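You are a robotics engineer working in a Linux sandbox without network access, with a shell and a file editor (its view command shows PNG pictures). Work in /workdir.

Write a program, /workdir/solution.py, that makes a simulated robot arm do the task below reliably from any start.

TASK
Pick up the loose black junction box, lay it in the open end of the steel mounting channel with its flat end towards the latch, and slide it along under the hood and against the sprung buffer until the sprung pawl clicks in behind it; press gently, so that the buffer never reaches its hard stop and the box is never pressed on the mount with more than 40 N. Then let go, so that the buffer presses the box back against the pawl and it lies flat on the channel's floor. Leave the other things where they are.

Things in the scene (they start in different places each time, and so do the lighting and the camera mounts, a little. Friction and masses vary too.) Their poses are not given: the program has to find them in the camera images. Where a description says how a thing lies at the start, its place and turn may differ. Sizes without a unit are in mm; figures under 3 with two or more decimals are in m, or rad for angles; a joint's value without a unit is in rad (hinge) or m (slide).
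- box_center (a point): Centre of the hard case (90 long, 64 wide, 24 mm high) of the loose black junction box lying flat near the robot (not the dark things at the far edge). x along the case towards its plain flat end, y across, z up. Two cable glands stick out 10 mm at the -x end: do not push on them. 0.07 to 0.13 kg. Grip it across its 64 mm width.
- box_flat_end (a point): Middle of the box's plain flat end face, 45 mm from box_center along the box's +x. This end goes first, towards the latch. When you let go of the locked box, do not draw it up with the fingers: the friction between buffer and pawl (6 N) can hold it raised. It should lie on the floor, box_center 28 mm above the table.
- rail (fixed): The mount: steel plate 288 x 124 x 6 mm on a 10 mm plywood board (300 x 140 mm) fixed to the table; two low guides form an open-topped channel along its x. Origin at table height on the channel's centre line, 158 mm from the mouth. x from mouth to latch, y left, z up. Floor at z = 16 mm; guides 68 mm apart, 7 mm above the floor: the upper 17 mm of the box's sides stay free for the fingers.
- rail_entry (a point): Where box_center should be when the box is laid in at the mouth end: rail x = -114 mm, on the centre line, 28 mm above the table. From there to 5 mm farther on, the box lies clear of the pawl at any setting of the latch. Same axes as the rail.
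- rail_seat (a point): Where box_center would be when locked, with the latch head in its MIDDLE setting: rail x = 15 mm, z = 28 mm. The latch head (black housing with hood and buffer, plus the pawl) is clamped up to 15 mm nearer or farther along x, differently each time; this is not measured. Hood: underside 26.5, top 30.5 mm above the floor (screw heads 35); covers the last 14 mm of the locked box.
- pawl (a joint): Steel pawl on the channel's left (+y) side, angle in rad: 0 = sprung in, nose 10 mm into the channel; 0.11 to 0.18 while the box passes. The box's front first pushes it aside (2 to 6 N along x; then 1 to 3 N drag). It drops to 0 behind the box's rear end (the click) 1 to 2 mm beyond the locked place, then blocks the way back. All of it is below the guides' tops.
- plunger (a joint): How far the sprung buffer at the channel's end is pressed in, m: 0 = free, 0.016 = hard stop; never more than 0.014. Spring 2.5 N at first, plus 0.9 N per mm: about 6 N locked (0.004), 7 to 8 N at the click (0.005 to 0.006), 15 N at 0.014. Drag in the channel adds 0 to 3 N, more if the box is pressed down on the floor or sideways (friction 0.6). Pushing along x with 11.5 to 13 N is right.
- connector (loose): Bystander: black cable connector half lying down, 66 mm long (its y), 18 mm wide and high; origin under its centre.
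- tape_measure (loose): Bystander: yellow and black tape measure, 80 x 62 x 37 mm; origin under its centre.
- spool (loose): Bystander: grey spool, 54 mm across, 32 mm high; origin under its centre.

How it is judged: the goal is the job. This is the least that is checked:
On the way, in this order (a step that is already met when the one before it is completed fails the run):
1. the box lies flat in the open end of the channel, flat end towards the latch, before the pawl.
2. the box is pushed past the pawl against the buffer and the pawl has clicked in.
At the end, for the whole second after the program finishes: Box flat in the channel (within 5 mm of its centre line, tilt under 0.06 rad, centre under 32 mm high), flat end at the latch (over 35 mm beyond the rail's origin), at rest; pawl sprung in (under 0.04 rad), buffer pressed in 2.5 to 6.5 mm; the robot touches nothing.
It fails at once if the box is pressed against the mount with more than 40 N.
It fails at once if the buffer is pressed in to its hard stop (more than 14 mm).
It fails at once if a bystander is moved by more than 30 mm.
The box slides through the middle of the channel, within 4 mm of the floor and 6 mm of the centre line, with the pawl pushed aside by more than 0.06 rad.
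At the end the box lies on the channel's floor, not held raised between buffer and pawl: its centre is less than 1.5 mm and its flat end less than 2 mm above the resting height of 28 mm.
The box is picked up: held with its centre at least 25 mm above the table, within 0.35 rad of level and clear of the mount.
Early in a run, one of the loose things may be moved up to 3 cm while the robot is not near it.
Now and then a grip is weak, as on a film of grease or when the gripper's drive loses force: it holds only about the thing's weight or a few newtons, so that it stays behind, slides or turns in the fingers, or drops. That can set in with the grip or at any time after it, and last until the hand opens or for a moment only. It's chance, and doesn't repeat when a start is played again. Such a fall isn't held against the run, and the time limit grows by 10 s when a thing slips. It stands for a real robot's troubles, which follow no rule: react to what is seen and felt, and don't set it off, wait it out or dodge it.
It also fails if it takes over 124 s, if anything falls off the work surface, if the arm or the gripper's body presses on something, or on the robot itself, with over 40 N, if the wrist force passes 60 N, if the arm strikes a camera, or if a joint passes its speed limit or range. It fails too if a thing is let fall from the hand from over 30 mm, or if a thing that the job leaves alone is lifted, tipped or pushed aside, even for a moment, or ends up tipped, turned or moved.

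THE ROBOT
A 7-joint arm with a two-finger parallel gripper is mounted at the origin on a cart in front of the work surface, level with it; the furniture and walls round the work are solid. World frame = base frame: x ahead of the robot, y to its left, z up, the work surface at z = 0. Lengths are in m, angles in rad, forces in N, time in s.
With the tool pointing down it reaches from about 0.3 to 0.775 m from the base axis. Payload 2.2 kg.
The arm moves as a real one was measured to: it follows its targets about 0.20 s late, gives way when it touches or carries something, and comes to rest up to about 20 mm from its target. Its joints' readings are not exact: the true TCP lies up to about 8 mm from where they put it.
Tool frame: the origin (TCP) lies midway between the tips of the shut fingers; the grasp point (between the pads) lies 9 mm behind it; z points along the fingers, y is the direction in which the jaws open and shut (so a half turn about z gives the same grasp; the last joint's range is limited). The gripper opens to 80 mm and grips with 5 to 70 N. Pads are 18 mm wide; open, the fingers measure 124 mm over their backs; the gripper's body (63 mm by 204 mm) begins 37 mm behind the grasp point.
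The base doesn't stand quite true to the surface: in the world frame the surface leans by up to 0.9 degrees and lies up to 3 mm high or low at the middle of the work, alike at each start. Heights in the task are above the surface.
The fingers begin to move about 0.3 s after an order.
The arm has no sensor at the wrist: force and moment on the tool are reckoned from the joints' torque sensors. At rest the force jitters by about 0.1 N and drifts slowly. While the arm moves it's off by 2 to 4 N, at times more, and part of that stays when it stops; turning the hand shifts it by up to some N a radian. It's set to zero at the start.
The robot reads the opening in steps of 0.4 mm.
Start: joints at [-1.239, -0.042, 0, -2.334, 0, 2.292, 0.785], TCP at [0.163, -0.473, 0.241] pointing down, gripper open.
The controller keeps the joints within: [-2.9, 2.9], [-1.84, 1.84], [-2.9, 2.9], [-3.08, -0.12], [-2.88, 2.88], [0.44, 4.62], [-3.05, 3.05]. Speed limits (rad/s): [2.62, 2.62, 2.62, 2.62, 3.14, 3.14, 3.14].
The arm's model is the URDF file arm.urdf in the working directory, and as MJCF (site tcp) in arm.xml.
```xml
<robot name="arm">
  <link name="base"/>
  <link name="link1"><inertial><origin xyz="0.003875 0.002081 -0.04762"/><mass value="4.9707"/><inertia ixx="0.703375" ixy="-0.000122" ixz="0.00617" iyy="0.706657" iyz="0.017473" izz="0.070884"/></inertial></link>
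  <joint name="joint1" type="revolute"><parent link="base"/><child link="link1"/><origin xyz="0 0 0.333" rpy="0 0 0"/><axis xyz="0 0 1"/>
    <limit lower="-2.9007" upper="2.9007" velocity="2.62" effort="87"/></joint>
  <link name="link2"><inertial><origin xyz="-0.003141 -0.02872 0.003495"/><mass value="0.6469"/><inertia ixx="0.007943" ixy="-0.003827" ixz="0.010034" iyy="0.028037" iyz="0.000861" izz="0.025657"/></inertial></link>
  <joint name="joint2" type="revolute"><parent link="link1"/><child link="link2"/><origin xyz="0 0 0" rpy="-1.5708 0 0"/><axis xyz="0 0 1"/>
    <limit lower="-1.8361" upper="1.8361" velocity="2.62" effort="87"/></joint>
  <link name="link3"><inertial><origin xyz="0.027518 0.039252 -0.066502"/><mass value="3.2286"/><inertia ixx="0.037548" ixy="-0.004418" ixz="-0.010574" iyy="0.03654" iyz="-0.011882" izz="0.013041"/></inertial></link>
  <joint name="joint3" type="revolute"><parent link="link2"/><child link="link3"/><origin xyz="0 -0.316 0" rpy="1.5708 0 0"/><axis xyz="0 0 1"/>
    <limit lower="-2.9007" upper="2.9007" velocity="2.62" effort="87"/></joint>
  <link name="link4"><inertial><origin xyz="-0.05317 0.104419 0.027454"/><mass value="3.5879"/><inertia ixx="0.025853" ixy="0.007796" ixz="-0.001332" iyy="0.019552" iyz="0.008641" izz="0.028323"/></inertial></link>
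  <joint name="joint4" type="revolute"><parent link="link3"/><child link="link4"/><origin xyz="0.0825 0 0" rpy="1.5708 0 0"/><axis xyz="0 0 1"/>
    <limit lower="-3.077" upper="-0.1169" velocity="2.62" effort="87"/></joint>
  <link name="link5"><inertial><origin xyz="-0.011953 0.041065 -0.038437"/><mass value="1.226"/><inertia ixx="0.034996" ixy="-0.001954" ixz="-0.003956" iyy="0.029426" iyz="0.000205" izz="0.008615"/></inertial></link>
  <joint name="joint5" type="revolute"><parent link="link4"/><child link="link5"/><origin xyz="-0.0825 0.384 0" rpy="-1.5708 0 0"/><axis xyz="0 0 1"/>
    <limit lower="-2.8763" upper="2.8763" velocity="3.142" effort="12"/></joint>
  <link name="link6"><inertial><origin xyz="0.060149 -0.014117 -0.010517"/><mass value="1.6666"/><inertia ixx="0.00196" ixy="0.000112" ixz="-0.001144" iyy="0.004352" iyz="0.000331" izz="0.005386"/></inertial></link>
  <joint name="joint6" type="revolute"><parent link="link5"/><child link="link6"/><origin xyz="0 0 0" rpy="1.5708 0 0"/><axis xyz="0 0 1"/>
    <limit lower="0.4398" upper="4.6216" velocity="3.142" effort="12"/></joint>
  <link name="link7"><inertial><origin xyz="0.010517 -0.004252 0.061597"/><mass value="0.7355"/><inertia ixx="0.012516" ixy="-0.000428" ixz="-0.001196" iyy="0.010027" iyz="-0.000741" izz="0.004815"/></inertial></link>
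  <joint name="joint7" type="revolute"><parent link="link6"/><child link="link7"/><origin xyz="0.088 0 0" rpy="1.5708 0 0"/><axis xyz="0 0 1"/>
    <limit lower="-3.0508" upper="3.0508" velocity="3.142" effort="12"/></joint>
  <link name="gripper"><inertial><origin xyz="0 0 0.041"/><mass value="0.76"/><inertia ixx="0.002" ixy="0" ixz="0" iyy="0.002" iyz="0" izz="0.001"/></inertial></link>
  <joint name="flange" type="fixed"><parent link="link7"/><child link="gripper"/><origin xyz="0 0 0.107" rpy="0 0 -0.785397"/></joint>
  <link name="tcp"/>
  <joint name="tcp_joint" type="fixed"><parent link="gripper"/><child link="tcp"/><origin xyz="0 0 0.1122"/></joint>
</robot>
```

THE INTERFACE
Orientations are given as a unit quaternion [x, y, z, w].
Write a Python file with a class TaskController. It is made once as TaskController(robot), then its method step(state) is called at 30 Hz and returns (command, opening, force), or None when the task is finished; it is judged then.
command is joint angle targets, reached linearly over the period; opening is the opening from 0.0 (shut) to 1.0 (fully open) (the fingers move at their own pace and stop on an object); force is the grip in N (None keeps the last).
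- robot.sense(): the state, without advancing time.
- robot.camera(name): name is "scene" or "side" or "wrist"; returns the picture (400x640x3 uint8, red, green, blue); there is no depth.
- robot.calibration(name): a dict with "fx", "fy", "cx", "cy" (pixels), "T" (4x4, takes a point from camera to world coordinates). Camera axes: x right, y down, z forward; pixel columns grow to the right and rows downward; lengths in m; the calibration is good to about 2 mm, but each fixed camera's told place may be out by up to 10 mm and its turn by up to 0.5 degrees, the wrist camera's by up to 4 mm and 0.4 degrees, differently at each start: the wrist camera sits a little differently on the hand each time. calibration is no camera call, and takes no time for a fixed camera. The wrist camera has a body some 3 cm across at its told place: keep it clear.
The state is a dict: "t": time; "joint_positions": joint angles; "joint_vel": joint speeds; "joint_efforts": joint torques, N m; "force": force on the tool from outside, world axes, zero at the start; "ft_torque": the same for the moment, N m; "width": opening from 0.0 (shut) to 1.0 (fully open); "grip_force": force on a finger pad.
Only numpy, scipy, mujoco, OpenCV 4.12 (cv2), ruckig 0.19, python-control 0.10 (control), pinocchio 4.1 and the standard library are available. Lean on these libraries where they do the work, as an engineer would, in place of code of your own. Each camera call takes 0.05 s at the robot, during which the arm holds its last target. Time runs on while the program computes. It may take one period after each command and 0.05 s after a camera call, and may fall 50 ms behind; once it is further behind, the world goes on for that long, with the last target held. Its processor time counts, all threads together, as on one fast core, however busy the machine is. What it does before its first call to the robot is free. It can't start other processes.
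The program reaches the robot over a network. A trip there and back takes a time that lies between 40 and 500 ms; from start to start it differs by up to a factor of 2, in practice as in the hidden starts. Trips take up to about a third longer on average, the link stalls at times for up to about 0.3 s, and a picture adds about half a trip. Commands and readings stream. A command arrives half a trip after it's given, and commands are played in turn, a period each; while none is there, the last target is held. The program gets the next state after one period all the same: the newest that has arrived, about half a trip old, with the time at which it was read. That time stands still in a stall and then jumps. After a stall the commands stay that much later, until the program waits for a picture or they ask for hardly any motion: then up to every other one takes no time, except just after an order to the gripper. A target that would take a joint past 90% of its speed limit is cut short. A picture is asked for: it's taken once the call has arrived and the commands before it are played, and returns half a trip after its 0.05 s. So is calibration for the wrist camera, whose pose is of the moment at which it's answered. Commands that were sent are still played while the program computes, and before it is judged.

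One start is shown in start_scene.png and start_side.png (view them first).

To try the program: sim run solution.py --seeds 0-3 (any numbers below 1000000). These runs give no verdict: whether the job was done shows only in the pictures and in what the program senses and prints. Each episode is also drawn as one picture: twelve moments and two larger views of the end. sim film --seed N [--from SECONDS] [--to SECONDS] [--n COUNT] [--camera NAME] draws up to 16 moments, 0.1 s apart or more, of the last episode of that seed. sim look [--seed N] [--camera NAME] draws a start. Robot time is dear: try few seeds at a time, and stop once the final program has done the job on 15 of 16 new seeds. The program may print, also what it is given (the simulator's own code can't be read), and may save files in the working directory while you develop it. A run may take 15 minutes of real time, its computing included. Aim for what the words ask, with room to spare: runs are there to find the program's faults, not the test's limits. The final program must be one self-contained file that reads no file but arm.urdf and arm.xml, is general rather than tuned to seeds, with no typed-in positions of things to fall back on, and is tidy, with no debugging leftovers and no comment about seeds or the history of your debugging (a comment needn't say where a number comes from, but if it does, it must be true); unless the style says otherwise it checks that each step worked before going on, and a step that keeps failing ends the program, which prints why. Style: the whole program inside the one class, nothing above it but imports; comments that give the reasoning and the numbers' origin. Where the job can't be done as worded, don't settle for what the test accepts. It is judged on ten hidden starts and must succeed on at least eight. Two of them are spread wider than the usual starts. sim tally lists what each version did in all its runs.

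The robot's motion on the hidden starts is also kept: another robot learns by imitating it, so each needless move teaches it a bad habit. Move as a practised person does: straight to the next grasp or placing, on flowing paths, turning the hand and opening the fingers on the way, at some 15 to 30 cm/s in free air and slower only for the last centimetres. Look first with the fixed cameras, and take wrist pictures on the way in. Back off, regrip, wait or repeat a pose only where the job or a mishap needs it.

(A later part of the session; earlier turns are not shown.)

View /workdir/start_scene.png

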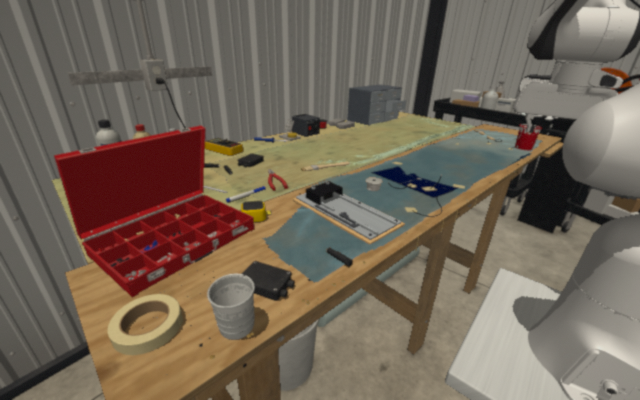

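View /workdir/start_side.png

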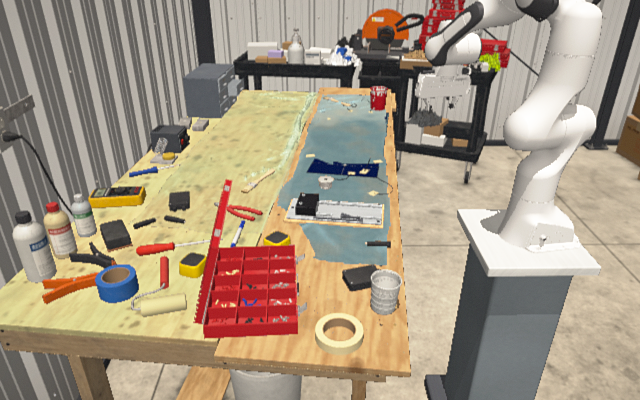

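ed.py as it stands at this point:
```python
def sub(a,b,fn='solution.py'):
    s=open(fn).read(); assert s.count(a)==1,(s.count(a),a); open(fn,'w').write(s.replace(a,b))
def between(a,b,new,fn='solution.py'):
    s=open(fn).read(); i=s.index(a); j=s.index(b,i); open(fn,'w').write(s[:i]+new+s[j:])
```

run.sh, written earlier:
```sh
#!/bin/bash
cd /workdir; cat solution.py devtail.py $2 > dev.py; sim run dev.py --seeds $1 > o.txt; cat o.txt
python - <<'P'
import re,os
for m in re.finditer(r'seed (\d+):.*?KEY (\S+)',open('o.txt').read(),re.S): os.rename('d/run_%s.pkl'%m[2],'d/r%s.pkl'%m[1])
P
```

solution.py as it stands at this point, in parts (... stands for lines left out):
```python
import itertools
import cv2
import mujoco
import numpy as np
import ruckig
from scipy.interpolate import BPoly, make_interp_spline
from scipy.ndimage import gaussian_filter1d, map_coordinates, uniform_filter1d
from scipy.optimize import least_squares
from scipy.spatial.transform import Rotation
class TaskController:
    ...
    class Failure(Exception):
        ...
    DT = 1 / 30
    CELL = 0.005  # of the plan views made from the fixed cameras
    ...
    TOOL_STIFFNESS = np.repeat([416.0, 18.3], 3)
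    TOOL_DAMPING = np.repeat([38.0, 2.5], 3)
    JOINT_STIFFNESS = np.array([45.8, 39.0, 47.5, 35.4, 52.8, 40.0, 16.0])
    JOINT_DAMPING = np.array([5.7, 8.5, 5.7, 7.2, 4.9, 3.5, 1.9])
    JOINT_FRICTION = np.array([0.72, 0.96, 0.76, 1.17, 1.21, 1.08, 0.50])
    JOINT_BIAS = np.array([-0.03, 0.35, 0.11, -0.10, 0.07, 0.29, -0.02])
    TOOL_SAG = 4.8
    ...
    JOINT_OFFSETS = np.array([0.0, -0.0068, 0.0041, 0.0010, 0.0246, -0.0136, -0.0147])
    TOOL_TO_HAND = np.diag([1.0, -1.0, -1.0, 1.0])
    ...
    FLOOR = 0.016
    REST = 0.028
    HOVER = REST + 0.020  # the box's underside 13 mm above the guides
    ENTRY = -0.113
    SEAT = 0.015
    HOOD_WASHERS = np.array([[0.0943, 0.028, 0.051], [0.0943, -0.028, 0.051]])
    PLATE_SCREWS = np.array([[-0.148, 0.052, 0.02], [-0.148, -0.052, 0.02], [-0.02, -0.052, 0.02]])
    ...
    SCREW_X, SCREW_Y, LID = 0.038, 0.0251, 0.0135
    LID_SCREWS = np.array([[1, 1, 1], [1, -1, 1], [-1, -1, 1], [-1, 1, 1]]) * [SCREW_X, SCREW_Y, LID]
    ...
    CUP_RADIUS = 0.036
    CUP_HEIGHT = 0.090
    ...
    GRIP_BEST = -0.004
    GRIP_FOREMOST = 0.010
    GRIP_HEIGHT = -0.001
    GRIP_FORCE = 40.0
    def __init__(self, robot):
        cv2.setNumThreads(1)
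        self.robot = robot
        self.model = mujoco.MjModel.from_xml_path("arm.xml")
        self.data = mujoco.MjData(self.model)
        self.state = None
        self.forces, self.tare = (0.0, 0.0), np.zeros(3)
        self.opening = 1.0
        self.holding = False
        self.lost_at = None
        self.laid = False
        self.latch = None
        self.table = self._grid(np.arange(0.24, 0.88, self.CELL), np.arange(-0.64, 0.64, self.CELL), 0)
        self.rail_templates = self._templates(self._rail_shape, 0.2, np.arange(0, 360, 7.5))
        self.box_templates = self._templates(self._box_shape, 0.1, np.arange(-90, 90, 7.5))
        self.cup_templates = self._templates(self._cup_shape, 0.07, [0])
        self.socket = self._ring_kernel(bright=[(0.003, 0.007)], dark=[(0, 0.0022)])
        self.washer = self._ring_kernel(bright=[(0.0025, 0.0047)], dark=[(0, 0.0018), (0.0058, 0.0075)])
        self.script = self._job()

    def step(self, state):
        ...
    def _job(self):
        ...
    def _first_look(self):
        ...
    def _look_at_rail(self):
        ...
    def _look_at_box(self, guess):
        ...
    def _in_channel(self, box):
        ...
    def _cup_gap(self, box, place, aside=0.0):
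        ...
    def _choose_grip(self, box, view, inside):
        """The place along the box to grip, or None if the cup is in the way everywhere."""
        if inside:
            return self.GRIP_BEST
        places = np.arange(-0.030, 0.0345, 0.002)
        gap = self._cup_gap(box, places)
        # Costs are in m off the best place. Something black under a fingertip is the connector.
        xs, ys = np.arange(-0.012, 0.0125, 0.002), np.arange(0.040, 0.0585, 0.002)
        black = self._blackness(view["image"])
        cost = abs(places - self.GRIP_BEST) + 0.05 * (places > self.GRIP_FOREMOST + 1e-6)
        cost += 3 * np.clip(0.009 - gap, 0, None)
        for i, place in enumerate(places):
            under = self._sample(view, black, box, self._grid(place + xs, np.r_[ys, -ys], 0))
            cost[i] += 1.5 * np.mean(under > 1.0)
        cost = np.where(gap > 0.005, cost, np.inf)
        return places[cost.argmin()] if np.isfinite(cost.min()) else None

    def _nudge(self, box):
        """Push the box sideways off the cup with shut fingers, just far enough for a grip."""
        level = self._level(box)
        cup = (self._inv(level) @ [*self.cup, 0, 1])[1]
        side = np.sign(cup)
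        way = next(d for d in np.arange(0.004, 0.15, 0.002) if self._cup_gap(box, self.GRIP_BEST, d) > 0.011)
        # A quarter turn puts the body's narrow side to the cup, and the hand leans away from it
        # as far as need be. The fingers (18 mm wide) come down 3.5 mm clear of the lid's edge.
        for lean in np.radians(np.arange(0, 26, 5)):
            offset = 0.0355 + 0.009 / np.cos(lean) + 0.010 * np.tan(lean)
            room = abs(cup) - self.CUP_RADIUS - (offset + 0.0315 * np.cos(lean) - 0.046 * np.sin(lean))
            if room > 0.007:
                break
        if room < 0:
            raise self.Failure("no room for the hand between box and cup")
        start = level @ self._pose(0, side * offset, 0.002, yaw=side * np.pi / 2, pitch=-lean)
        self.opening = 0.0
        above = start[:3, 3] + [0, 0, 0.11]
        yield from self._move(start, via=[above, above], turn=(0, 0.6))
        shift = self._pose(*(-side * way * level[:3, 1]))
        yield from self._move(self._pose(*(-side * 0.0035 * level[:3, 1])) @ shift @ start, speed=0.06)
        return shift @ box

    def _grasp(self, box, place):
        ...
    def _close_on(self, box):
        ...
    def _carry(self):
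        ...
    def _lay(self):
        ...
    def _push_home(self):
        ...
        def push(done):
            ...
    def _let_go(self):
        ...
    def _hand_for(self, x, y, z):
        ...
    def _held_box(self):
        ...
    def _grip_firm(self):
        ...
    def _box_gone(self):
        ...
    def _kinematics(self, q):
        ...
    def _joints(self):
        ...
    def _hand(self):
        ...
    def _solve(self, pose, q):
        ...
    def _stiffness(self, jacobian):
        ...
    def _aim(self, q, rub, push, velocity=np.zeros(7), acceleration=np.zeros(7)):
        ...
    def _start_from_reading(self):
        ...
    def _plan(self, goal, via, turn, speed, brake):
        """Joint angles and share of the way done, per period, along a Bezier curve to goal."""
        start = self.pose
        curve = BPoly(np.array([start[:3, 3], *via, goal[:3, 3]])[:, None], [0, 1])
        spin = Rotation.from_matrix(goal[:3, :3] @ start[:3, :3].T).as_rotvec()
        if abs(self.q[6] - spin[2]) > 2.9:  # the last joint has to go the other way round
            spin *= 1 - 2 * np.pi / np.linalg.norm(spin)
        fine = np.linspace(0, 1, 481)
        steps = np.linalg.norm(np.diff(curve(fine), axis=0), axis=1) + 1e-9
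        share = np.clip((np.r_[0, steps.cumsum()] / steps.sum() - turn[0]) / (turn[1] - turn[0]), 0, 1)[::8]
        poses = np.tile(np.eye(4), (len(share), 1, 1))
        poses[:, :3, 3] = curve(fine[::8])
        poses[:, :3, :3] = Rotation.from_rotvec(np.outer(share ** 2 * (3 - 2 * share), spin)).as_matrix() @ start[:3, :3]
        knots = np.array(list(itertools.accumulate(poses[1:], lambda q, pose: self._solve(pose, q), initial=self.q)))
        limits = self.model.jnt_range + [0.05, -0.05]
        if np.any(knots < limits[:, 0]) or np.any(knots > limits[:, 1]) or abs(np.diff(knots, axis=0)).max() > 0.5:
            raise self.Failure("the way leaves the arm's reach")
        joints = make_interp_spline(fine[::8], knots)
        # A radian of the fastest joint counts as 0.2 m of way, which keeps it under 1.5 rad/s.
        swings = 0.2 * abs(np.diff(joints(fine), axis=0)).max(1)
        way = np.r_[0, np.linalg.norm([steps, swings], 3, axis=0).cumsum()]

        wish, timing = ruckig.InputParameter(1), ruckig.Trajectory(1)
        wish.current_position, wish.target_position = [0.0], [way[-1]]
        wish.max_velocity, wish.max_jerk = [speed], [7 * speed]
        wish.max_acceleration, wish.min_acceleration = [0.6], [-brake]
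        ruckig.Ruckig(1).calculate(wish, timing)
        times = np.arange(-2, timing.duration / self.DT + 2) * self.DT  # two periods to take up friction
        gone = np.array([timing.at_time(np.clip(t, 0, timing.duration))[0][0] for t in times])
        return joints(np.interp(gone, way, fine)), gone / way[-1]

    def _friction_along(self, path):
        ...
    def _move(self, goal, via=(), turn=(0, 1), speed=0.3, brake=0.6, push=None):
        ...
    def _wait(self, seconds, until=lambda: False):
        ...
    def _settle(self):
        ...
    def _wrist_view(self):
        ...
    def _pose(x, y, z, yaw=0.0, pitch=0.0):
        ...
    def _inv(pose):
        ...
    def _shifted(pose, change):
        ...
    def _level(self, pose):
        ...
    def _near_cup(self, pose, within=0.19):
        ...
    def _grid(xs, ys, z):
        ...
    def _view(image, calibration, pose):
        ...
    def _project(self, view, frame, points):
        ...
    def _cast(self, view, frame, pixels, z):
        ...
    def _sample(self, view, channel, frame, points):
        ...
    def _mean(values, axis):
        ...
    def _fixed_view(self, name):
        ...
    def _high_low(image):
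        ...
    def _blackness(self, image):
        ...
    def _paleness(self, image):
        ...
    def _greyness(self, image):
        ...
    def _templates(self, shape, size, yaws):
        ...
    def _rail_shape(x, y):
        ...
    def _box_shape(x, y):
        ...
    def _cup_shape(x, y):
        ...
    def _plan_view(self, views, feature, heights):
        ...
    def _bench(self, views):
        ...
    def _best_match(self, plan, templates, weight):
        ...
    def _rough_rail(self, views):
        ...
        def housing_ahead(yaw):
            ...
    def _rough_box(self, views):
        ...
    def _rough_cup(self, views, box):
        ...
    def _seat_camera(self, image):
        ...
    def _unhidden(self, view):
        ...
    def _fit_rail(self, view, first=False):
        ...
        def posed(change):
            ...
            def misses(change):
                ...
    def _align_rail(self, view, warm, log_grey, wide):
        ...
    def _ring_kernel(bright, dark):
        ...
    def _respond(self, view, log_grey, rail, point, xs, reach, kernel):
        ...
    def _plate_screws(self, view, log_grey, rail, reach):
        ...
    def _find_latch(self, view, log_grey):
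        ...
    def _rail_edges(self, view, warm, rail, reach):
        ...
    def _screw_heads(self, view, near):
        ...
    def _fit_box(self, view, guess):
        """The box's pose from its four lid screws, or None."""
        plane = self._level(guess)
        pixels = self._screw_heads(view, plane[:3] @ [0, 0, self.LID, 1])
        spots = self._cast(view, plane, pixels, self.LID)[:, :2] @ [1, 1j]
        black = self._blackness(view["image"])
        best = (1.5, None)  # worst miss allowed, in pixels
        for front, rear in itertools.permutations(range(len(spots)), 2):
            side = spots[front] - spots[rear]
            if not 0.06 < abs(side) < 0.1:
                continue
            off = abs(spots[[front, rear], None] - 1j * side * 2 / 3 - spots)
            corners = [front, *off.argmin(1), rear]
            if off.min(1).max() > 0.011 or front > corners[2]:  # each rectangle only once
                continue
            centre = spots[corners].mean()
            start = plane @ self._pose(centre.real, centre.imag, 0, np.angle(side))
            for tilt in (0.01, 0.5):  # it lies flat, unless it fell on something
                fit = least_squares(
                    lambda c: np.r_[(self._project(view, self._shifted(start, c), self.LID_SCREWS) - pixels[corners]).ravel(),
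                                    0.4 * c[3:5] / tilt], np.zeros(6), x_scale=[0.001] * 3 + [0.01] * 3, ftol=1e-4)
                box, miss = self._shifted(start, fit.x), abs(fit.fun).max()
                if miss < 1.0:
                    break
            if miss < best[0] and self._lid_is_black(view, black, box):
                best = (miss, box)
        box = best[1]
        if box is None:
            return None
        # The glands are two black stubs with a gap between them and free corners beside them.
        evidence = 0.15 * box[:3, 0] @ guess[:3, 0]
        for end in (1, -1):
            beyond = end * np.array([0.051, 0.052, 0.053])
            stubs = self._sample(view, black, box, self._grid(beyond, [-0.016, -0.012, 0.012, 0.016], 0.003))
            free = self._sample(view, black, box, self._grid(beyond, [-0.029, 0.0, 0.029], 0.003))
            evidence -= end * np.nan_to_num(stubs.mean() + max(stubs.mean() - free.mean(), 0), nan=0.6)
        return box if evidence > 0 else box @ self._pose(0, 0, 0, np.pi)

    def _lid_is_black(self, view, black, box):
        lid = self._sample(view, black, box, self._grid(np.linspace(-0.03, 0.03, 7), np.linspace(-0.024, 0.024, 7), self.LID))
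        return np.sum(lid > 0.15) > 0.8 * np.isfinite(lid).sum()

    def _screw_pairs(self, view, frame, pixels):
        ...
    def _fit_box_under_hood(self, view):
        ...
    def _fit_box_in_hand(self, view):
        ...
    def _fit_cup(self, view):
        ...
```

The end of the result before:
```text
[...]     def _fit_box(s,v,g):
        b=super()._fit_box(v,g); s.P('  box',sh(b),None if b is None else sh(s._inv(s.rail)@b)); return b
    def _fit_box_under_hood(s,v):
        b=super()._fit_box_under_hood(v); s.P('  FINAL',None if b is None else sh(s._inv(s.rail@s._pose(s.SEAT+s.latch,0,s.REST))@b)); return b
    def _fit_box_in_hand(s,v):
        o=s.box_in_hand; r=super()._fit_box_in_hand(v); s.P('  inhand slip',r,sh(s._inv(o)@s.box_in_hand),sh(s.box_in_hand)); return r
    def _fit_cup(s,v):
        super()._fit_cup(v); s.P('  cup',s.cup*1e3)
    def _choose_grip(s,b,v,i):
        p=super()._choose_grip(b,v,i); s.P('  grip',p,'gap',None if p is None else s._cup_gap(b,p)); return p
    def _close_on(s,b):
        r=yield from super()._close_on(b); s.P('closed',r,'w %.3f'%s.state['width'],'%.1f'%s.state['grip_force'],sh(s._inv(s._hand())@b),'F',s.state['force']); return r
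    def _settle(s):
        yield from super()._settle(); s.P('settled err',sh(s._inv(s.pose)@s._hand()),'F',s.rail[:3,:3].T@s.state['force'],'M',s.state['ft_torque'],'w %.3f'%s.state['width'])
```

```bash
cd /workdir && sed -n 958,1011p solution.py; awk 'length>120{print FILENAME": "FNR": "length}' solution.py; cat inj.py
```

```text
        rays = self._cast(view, frame, pixels, camera[2] - 1) - camera
        for left, right in itertools.permutations(rays, 2):
            across = left - right
            if across[1] > 12 * abs(across[0]):
                yield camera + (left + right) * self.SCREW_Y / np.linalg.norm(across), -np.arctan2(across[0], across[1])

    def _fit_box_under_hood(self, view):
        """The box's pose in the channel from its rear screws alone, or None."""
        pixels = self._screw_heads(view, self.rail[:3] @ [-0.02, 0, 0.04, 1])
        for middle, yaw in self._screw_pairs(view, self.rail, pixels):
            box = self.rail @ self._pose(*middle, yaw) @ self._pose(self.SCREW_X, 0, -self.LID)
            off_seat = self._inv(self.rail)[:3] @ box[:, 3] - [self.SEAT + self.latch, 0, self.REST]
            if np.all(abs(off_seat) < [0.025, 0.004, 0.007]) and self._lid_is_black(view, self._blackness(view["image"]), box):
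                return box
        return None

    def _fit_box_in_hand(self, view):
        """Update the held box's pose from its front screws; True if it has slipped."""
        box = self.pose @ self.box_in_hand
        front = self.LID_SCREWS[:2].mean(0)
        pixels = self._screw_heads(view, box[:3] @ [*front, 1])
        # However it slips, the pads keep the box centred and square.
        pairs = [(middle - front, yaw) for middle, yaw in self._screw_pairs(view, box, pixels)
                 if abs(middle[1]) < 0.002 and abs(yaw) < 0.03 and np.linalg.norm(middle - front) < 0.03]
        if not pairs:
            return True
        moved, yaw = min(pairs, key=lambda pair: np.linalg.norm(pair[0]))
        slipped = np.linalg.norm(moved) > 0.004
        if slipped:  # slid or turned: either way its lowest edge is about that much lower
            moved[2] = -abs(moved[2])
        self.box_in_hand = self.box_in_hand @ self._pose(*(front + moved), yaw) @ self._pose(*-front)
        return slipped

    def _fit_cup(self, view):
        """Move the cup's place to the circle of its rim, if enough of that is in the picture."""
        log_grey = cv2.GaussianBlur(np.log(view["image"].mean(2) + 5), (0, 0), 0.8) * self._unhidden(view)
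        centre = self._level(self._pose(*self.cup, 0))
        centre = centre @ self._pose(0, 0, -(self._inv(self.rail) @ centre)[2, 3])  # on the table
        cells = np.arange(-64, 65) * 0.001
        plan = self._sample(view, log_grey, centre, self._grid(cells, cells, self.CUP_HEIGHT))
        slope_y, slope_x = np.gradient(plan)
        score, seen = 0, 0
        for angle in np.linspace(0, 2 * np.pi, 90, endpoint=False):
            outward = np.array([np.cos(angle), np.sin(angle)])
            column, row = np.round(40 + 1e3 * (self.CUP_RADIUS - 0.001) * outward).astype(int)
            window = np.s_[row:row + 49, column:column + 49]
            radial = abs(slope_x[window] * outward[0] + slope_y[window] * outward[1])
            crosswise = abs(slope_x[window] * outward[1] - slope_y[window] * outward[0])
            score = score + np.nan_to_num(np.clip(radial - crosswise, 0, 0.08))
            seen = seen + np.isfinite(radial)
        score = cv2.GaussianBlur(score / np.maximum(seen, 45), (0, 0), 1)
        row, column = np.unravel_index(score.argmax(), score.shape)
        if score.max() > 0.02:
            self.cup = (centre @ [(column - 24) * 1e-3, (row - 24) * 1e-3, self.CUP_HEIGHT, 1])[:2]
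solution.py: 448: 121
solution.py: 929: 126
solution.py: 949: 126
solution.py: 970: 127
_Dev=TaskController
class TaskController(_Dev):
    """fault injection: MODE picks what goes wrong"""
    phase=None; n=0; used=False
    def _carry(s):
        s.phase='carry'; s.n=0; r=yield from super()._carry(); s.phase=None; return r
    def _push_home(s):
        s.phase='push'; s.n=0; r=yield from super()._push_home(); s.phase=None; s.used=s.used or s.mode[0]=='push'; return r
    def step(s,st):
        r=super().step(st)
        if r is None: return r
        s.mode=MODES[int(s.raw['calscene']['T'][0,3]*1e5)%len(MODES)] if isinstance(MODES,list) else MODES['%.5f'%s.raw['calscene']['T'][0,3]]
        s.n+=1; ph,a,b,op,f=s.mode
        if not s.used and s.phase==ph and s.n>=a:
            if s.n==a: print('INJECT',s.mode)
            if s.n>=b: s.used=True
            return r[0],op,f
        return r
MODES={'0.13664':('carry',30,36,.9,40),'0.10639':('carry',38,44,.9,40),'0.11283':('push',1,400,0.,5),'0.11875':('carry',1,18,.88,40)}
```

```bash
cd /workdir && cat > e.py <<'E'
from ed import *
sub('''        self.forces, self.tare = (0.0, 0.0), np.zeros(3)
''','''        self.tare = np.zeros(3)  # the force reading when last at rest in free air
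        self.forces = (0.0, 0.0)  # sizes of the last two readings beyond that
''')
sub('''        yield from self._move(start, via=[above, above], turn=(0, 0.6))
''','''        if not (yield from self._move(start, via=[above, above], turn=(0, 0.6))):
            return box
''')
sub('''        poses[:, :3, :3] = Rotation.from_rotvec(np.outer(share ** 2 * (3 - 2 * share), spin)).as_matrix() @ start[:3, :3]
''','''        turned = Rotation.from_rotvec(np.outer(share ** 2 * (3 - 2 * share), spin))
        poses[:, :3, :3] = turned.as_matrix() @ start[:3, :3]
''')
between('''            for tilt in (0.01, 0.5):''','''                box, miss =''','''
            def misses(change, tilt):
                seen = self._project(view, self._shifted(start, change), self.LID_SCREWS)
                return np.r_[(seen - pixels[corners]).ravel(), 0.4 * change[3:5] / tilt]

            for tilt in (0.01, 0.5):  # it lies flat, unless it fell on something
                fit = least_squares(misses, np.zeros(6), args=(tilt,), x_scale=[0.001] * 3 + [0.01] * 3, ftol=1e-4)
''')
sub('''        lid = self._sample(view, black, box, self._grid(np.linspace(-0.03, 0.03, 7), np.linspace(-0.024, 0.024, 7), self.LID))
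''','''        middle = self._grid(np.linspace(-0.03, 0.03, 7), np.linspace(-0.024, 0.024, 7), self.LID)
        lid = self._sample(view, black, box, middle)
''')
sub('''        for middle, yaw in self._screw_pairs(view, self.rail, pixels):
''','''        black = self._blackness(view["image"])
        for middle, yaw in self._screw_pairs(view, self.rail, pixels):
''')
sub('''self._lid_is_black(view, self._blackness(view["image"]), box)''','''self._lid_is_black(view, black, box)''')
sub('''from its front screws; True if it has slipped."""''','''from its front screws; True if it has slipped or they don't show."""''')
E
python e.py; awk 'length>120{print FNR": "length}' solution.py
python - <<'E'
import numpy as np, pickle, importlib.util
import solution
c=solution.TaskController(None)
d=pickle.load(open('d/r20.pkl','rb'))
v=d['views'][1]
c.rail=d['rail']; c.latch=d['latch']; c.state=v['state']; c.pose=c._hand(); c.wrist=d['raw']['calwrist']
c.cup=c.pose[:2,3]+.1
for img in (np.zeros((400,640,3),'u1'),np.full((400,640,3),200,'u1'),np.random.randint(0,255,(400,640,3),dtype='u1')):
    view=c._view(img,c.wrist,v['pose'])
    g=c.pose.copy(); g[2,3]=.012
    c.box_in_hand=np.eye(4)
    print(c._fit_box(view,g), c._fit_box_under_hood(view), c._fit_rail(view), c._fit_cup(view), c._seat_camera(img)[:3,3], c._fit_box_in_hand(view))
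E
```

```text
None None False None [-0.60879071 -0.46386973  0.16645445] True
None None False None [-0.60879071 -0.46386973  0.16645445] True
None None False None [-0.60879071 -0.46386973  0.16645445] True
```

```bash
cd /workdir && time sim run solution.py --seeds 200-203
```

```text
seed 200: ran (22.67 s, 0.28 s of it while the program computed)
  peaks (forces smoothed over 0.04 s; joint_speed as a share of its limit): {'wrist_N': 10.64, 'joint_speed': 0.33}
  printed:
    Locked: the box lies -0.3 mm from its seat, +0.5 mm from its resting height.
seed 201: ran (23.62 s, 0.26 s of it while the program computed)
  peaks (forces smoothed over 0.04 s; joint_speed as a share of its limit): {'wrist_N': 10.31, 'joint_speed': 0.25}
  printed:
    Locked: the box lies -0.3 mm from its seat, +0.1 mm from its resting height.
seed 202: ran (35.18 s, 0.39 s of it while the program computed)
  peaks (forces smoothed over 0.04 s; joint_speed as a share of its limit): {'wrist_N': 10.4, 'joint_speed': 0.23}
  printed:
    Going on at 24.4 s: the box lies -112.6 mm from its seat, +0.4 mm from its resting height
    Locked: the box lies -0.2 mm from its seat, +0.6 mm from its resting height.
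seed 203: ran (43.78 s, 0.66 s of it while the program computed)
  peaks (forces smoothed over 0.04 s; joint_speed as a share of its limit): {'wrist_N': 10.51, 'joint_speed': 0.24}
  printed:
    The box came down on a guide: lifting it again.
    The box came down on a guide: lifting it again.
    Going on at 32.3 s: the box lies -121.8 mm from its seat, +0.5 mm from its resting height
    Locked: the box lies -0.3 mm from its seat, +0.2 mm from its resting height.
seed 200 drawn, picture: /workdir/pics/film_42_200.png
seed 201 drawn, picture: /workdir/pics/film_42_201.png
seed 202 drawn, picture: /workdir/pics/film_42_202.png
seed 203 drawn, picture: /workdir/pics/film_42_203.png
4 run

real	2m37.403s
user	0m0.066s
sys	0m0.016s
```

View /workdir/pics/film_42_202.png

View /workdir/pics/film_42_203.png

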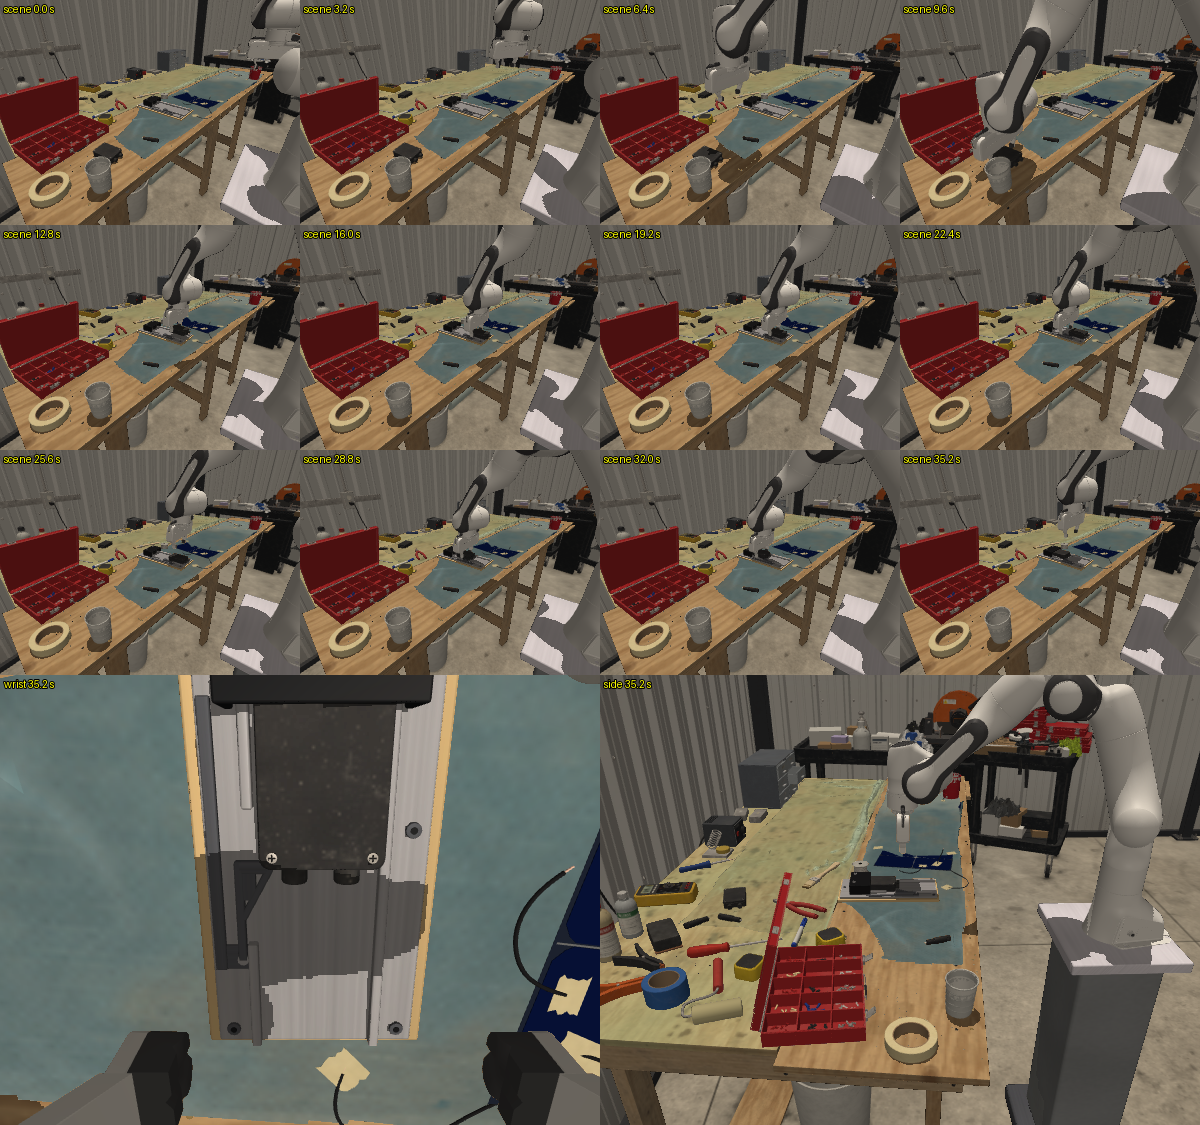

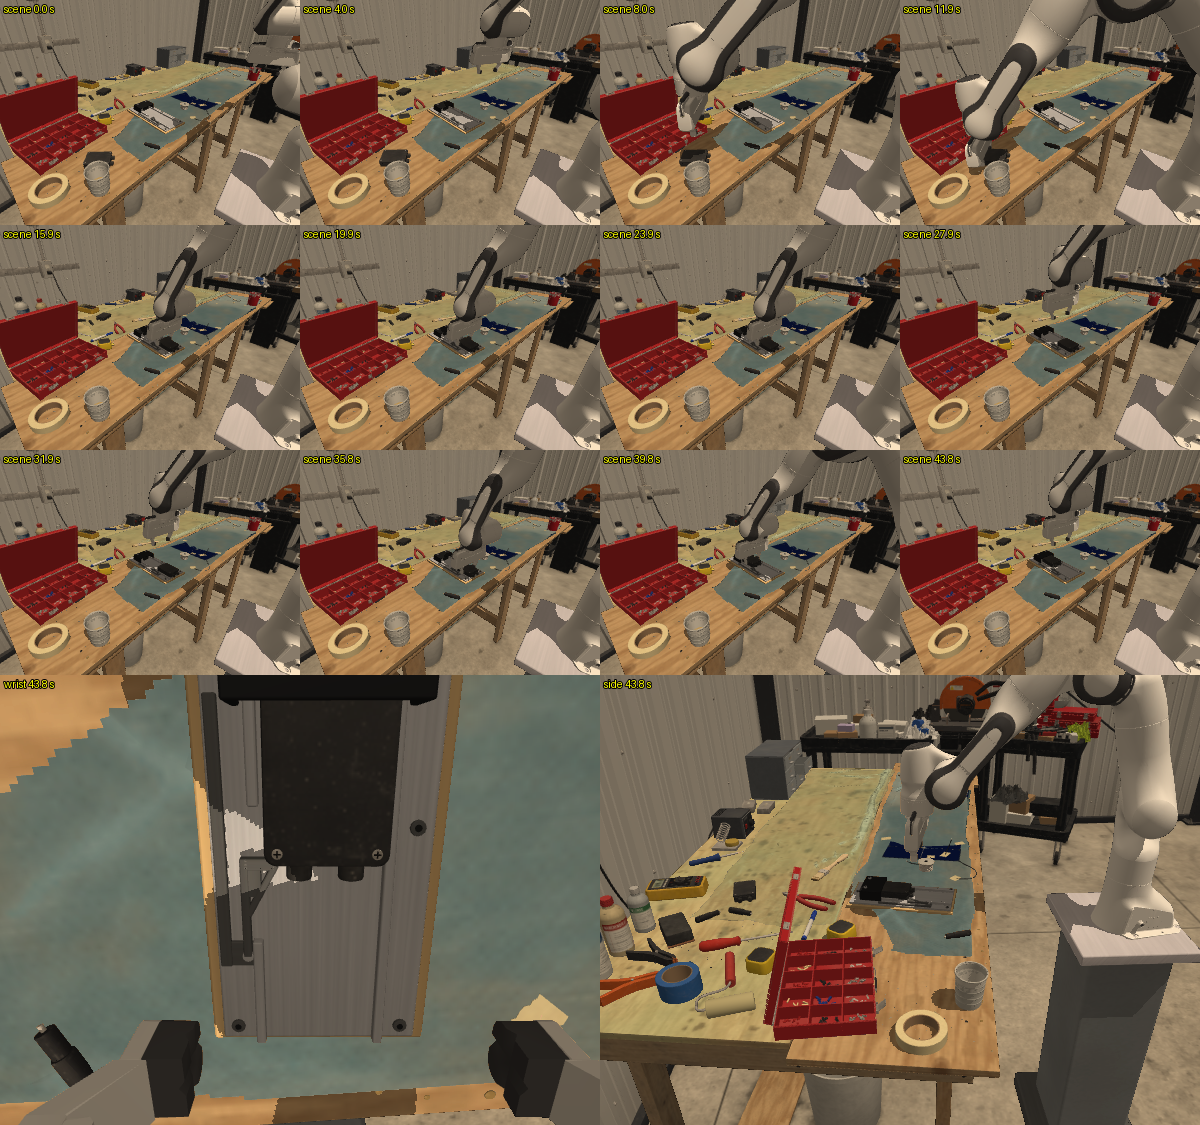

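```bash
cd /workdir && cat >> devtail.py <<'E'
    def _lay(s):
        r=yield from super()._lay(); s.P('lay ->',r); return r
    def _carry(s):
        r=yield from super()._carry(); s.P('carry ->',r); return r
    def _push_home(s):
        r=yield from super()._push_home(); s.P('push ->',r); return r
E
./run.sh 202-203 | grep -v 'printed\|KEY\|drawn'
```

```text
seed 202: ran (26.28 s, 0.37 s of it while the program computed)
  peaks (forces smoothed over 0.04 s; joint_speed as a share of its limit): {'wrist_N': 10.45, 'joint_speed': 0.23}
    0.00 rough [ 595. -235.    0.] [540. 220.   0.] [0.45 0.32] mount [78.52 10.41 94.7 ] trip 0.22
    4.54 pic err [0.5 1.3 0.7 0.2 1.  2.5] v 0.003 F [-2.75 -0.19  0.73]
    4.54   rail True [ 493.2 -244.7    3.6   -1.2   -0.1  -22.2] latch -5.9
    7.62 pic err [-0.3 -1.3 -0.2  0.8  0.6 -2.7] v 0.004 F [-1.29 -0.85 -0.5 ]
    7.62   box [529.9 225.5  18.3   2.7  -0.3 112.4] [-86.8 470.8  15.3   3.9  -0.4 134.6]
    7.62   cup [465.99 300.11]
    7.62   grip 0.022000000000000047 gap 0.009620448459677224
    10.25 closed None w 0.790 39.9 [-21.4   1.5   0.5   0.2  -0.6   0.3] F [-2.58 -0.26 -0.06]
    12.86 carry -> None
    13.38 pic err [-0.6  0.6 -0.5 -0.   0.7  1.9] v 0.004 F [-1.78 -0.06 -0.39]
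    13.38   inhand slip False [-0.7  0.3  0.2  0.   0.  -6.7] [-22.    0.3   0.7   0.   -0.6  -6.7]
    13.38   rail True [ 493.2 -244.     3.8   -1.1    0.   -22.1] latch -5.9
    15.36 settled err [-0.7  1.1  0.8  0.2  0.4  1.4] F [-1.6   0.51  1.11] M [ 0.05  0.12 -0.09] w 0.790
    17.94 closed None w 0.790 40.1 [ 4.  -1.   2.1  1.5  3.2 -1.2] F [-0.76 -1.4  -0.85]
    17.94 lay -> None
    21.07 settled err [-1.4 -2.5  0.6  0.   5.6 -0.5] F [-12.85  -3.51  -0.29] M [-0.41  2.1  -0.26] w 0.790
    21.98 push -> None
    24.78 pic err [ 0.5 -0.9  0.4 -0.2 -1.6 -2.2] v 0.002 F [-0.28  0.33 -1.19]
    24.78   rail True [ 493.2 -244.2    3.7   -1.2    0.6  -21.9] latch -5.9
    24.78   box None None
    24.78   FINAL [-0.4 -1.6  0.4  0.   0.  -4.5]
    Locked: the box lies -0.4 mm from its seat, +0.4 mm from its resting height.
seed 203: ran (27.79 s, 0.37 s of it while the program computed)
  peaks (forces smoothed over 0.04 s; joint_speed as a share of its limit): {'wrist_N': 10.63, 'joint_speed': 0.24}
    0.00 rough [ 585.  -150.  -261.8] [545.  240.  654.5] [0.45 0.32] mount [76.96 12.62 97.17] trip 0.28
    5.26 pic err [0.1 1.  0.4 0.1 1.7 2. ] v 0.004 F [ 0.18 -1.42 -1.17]
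    5.26   rail True [ 482.6 -123.3    3.3    1.4   -0.8 -206.4] latch -5.6
    8.32 pic err [-1.  -0.9 -0.2  0.9 -0.1 -2.5] v 0.003 F [ 2.2  -0.96 -0.51]
    8.32   box [566.1 249.2  18.6   2.6  -2.3 672.8] [-107.6  381.7   14.8    2.2   -0.7  879.2]
    8.32   cup [455.9  314.88]
    8.32   grip 0.028000000000000053 gap 0.00947497705841207
    11.15 closed None w 0.790 40.0 [-27.   -0.6   0.4   0.1  -0.3  -1.5] F [ 1.17 -1.26 -1.89]
    13.57 carry -> None
    14.22 pic err [-0.7  0.1 -0.  -0.3  0.1  1.8] v 0.004 F [-0.42 -0.58 -1.74]
    14.22   inhand slip False [-0.9 -0.4  0.3  0.   0.   7.9] [-27.9  -0.4   0.7  -0.   -0.3   7.9]
    14.22   rail True [ 482.  -123.2    3.7    1.5   -1.3 -207.5] latch -5.6
    16.25 settled err [-0.8  0.   0.8  0.5  0.5 -1.9] F [0.55 0.09 2.03] M [ 0.03  0.25 -0.06] w 0.790
    19.08 closed None w 0.790 40.0 [ 4.8 -0.   2.2  0.1  3.   2.1] F [ 1.23 -0.92 -1.23]
    19.08 lay -> None
    22.31 settled err [-1.7 -1.5  0.6 -1.2  9.8  1.4] F [-10.02  -0.91  -0.12] M [0.15 2.09 0.03] w 0.790
    23.22 push -> None
    26.25 pic err [ 0.6 -0.7  0.3 -0.3 -1.7 -2.2] v 0.002 F [ 1.22 -1.09 -1.42]
    26.25   rail True [ 482.2 -123.1    3.4    1.6   -1.5 -206.6] latch -5.6
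    26.25   box None None
    26.25   FINAL [-0.2 -1.9  0.4  0.   0.  -4.7]
    Locked: the box lies -0.2 mm from its seat, +0.4 mm from its resting height.
2 run
```

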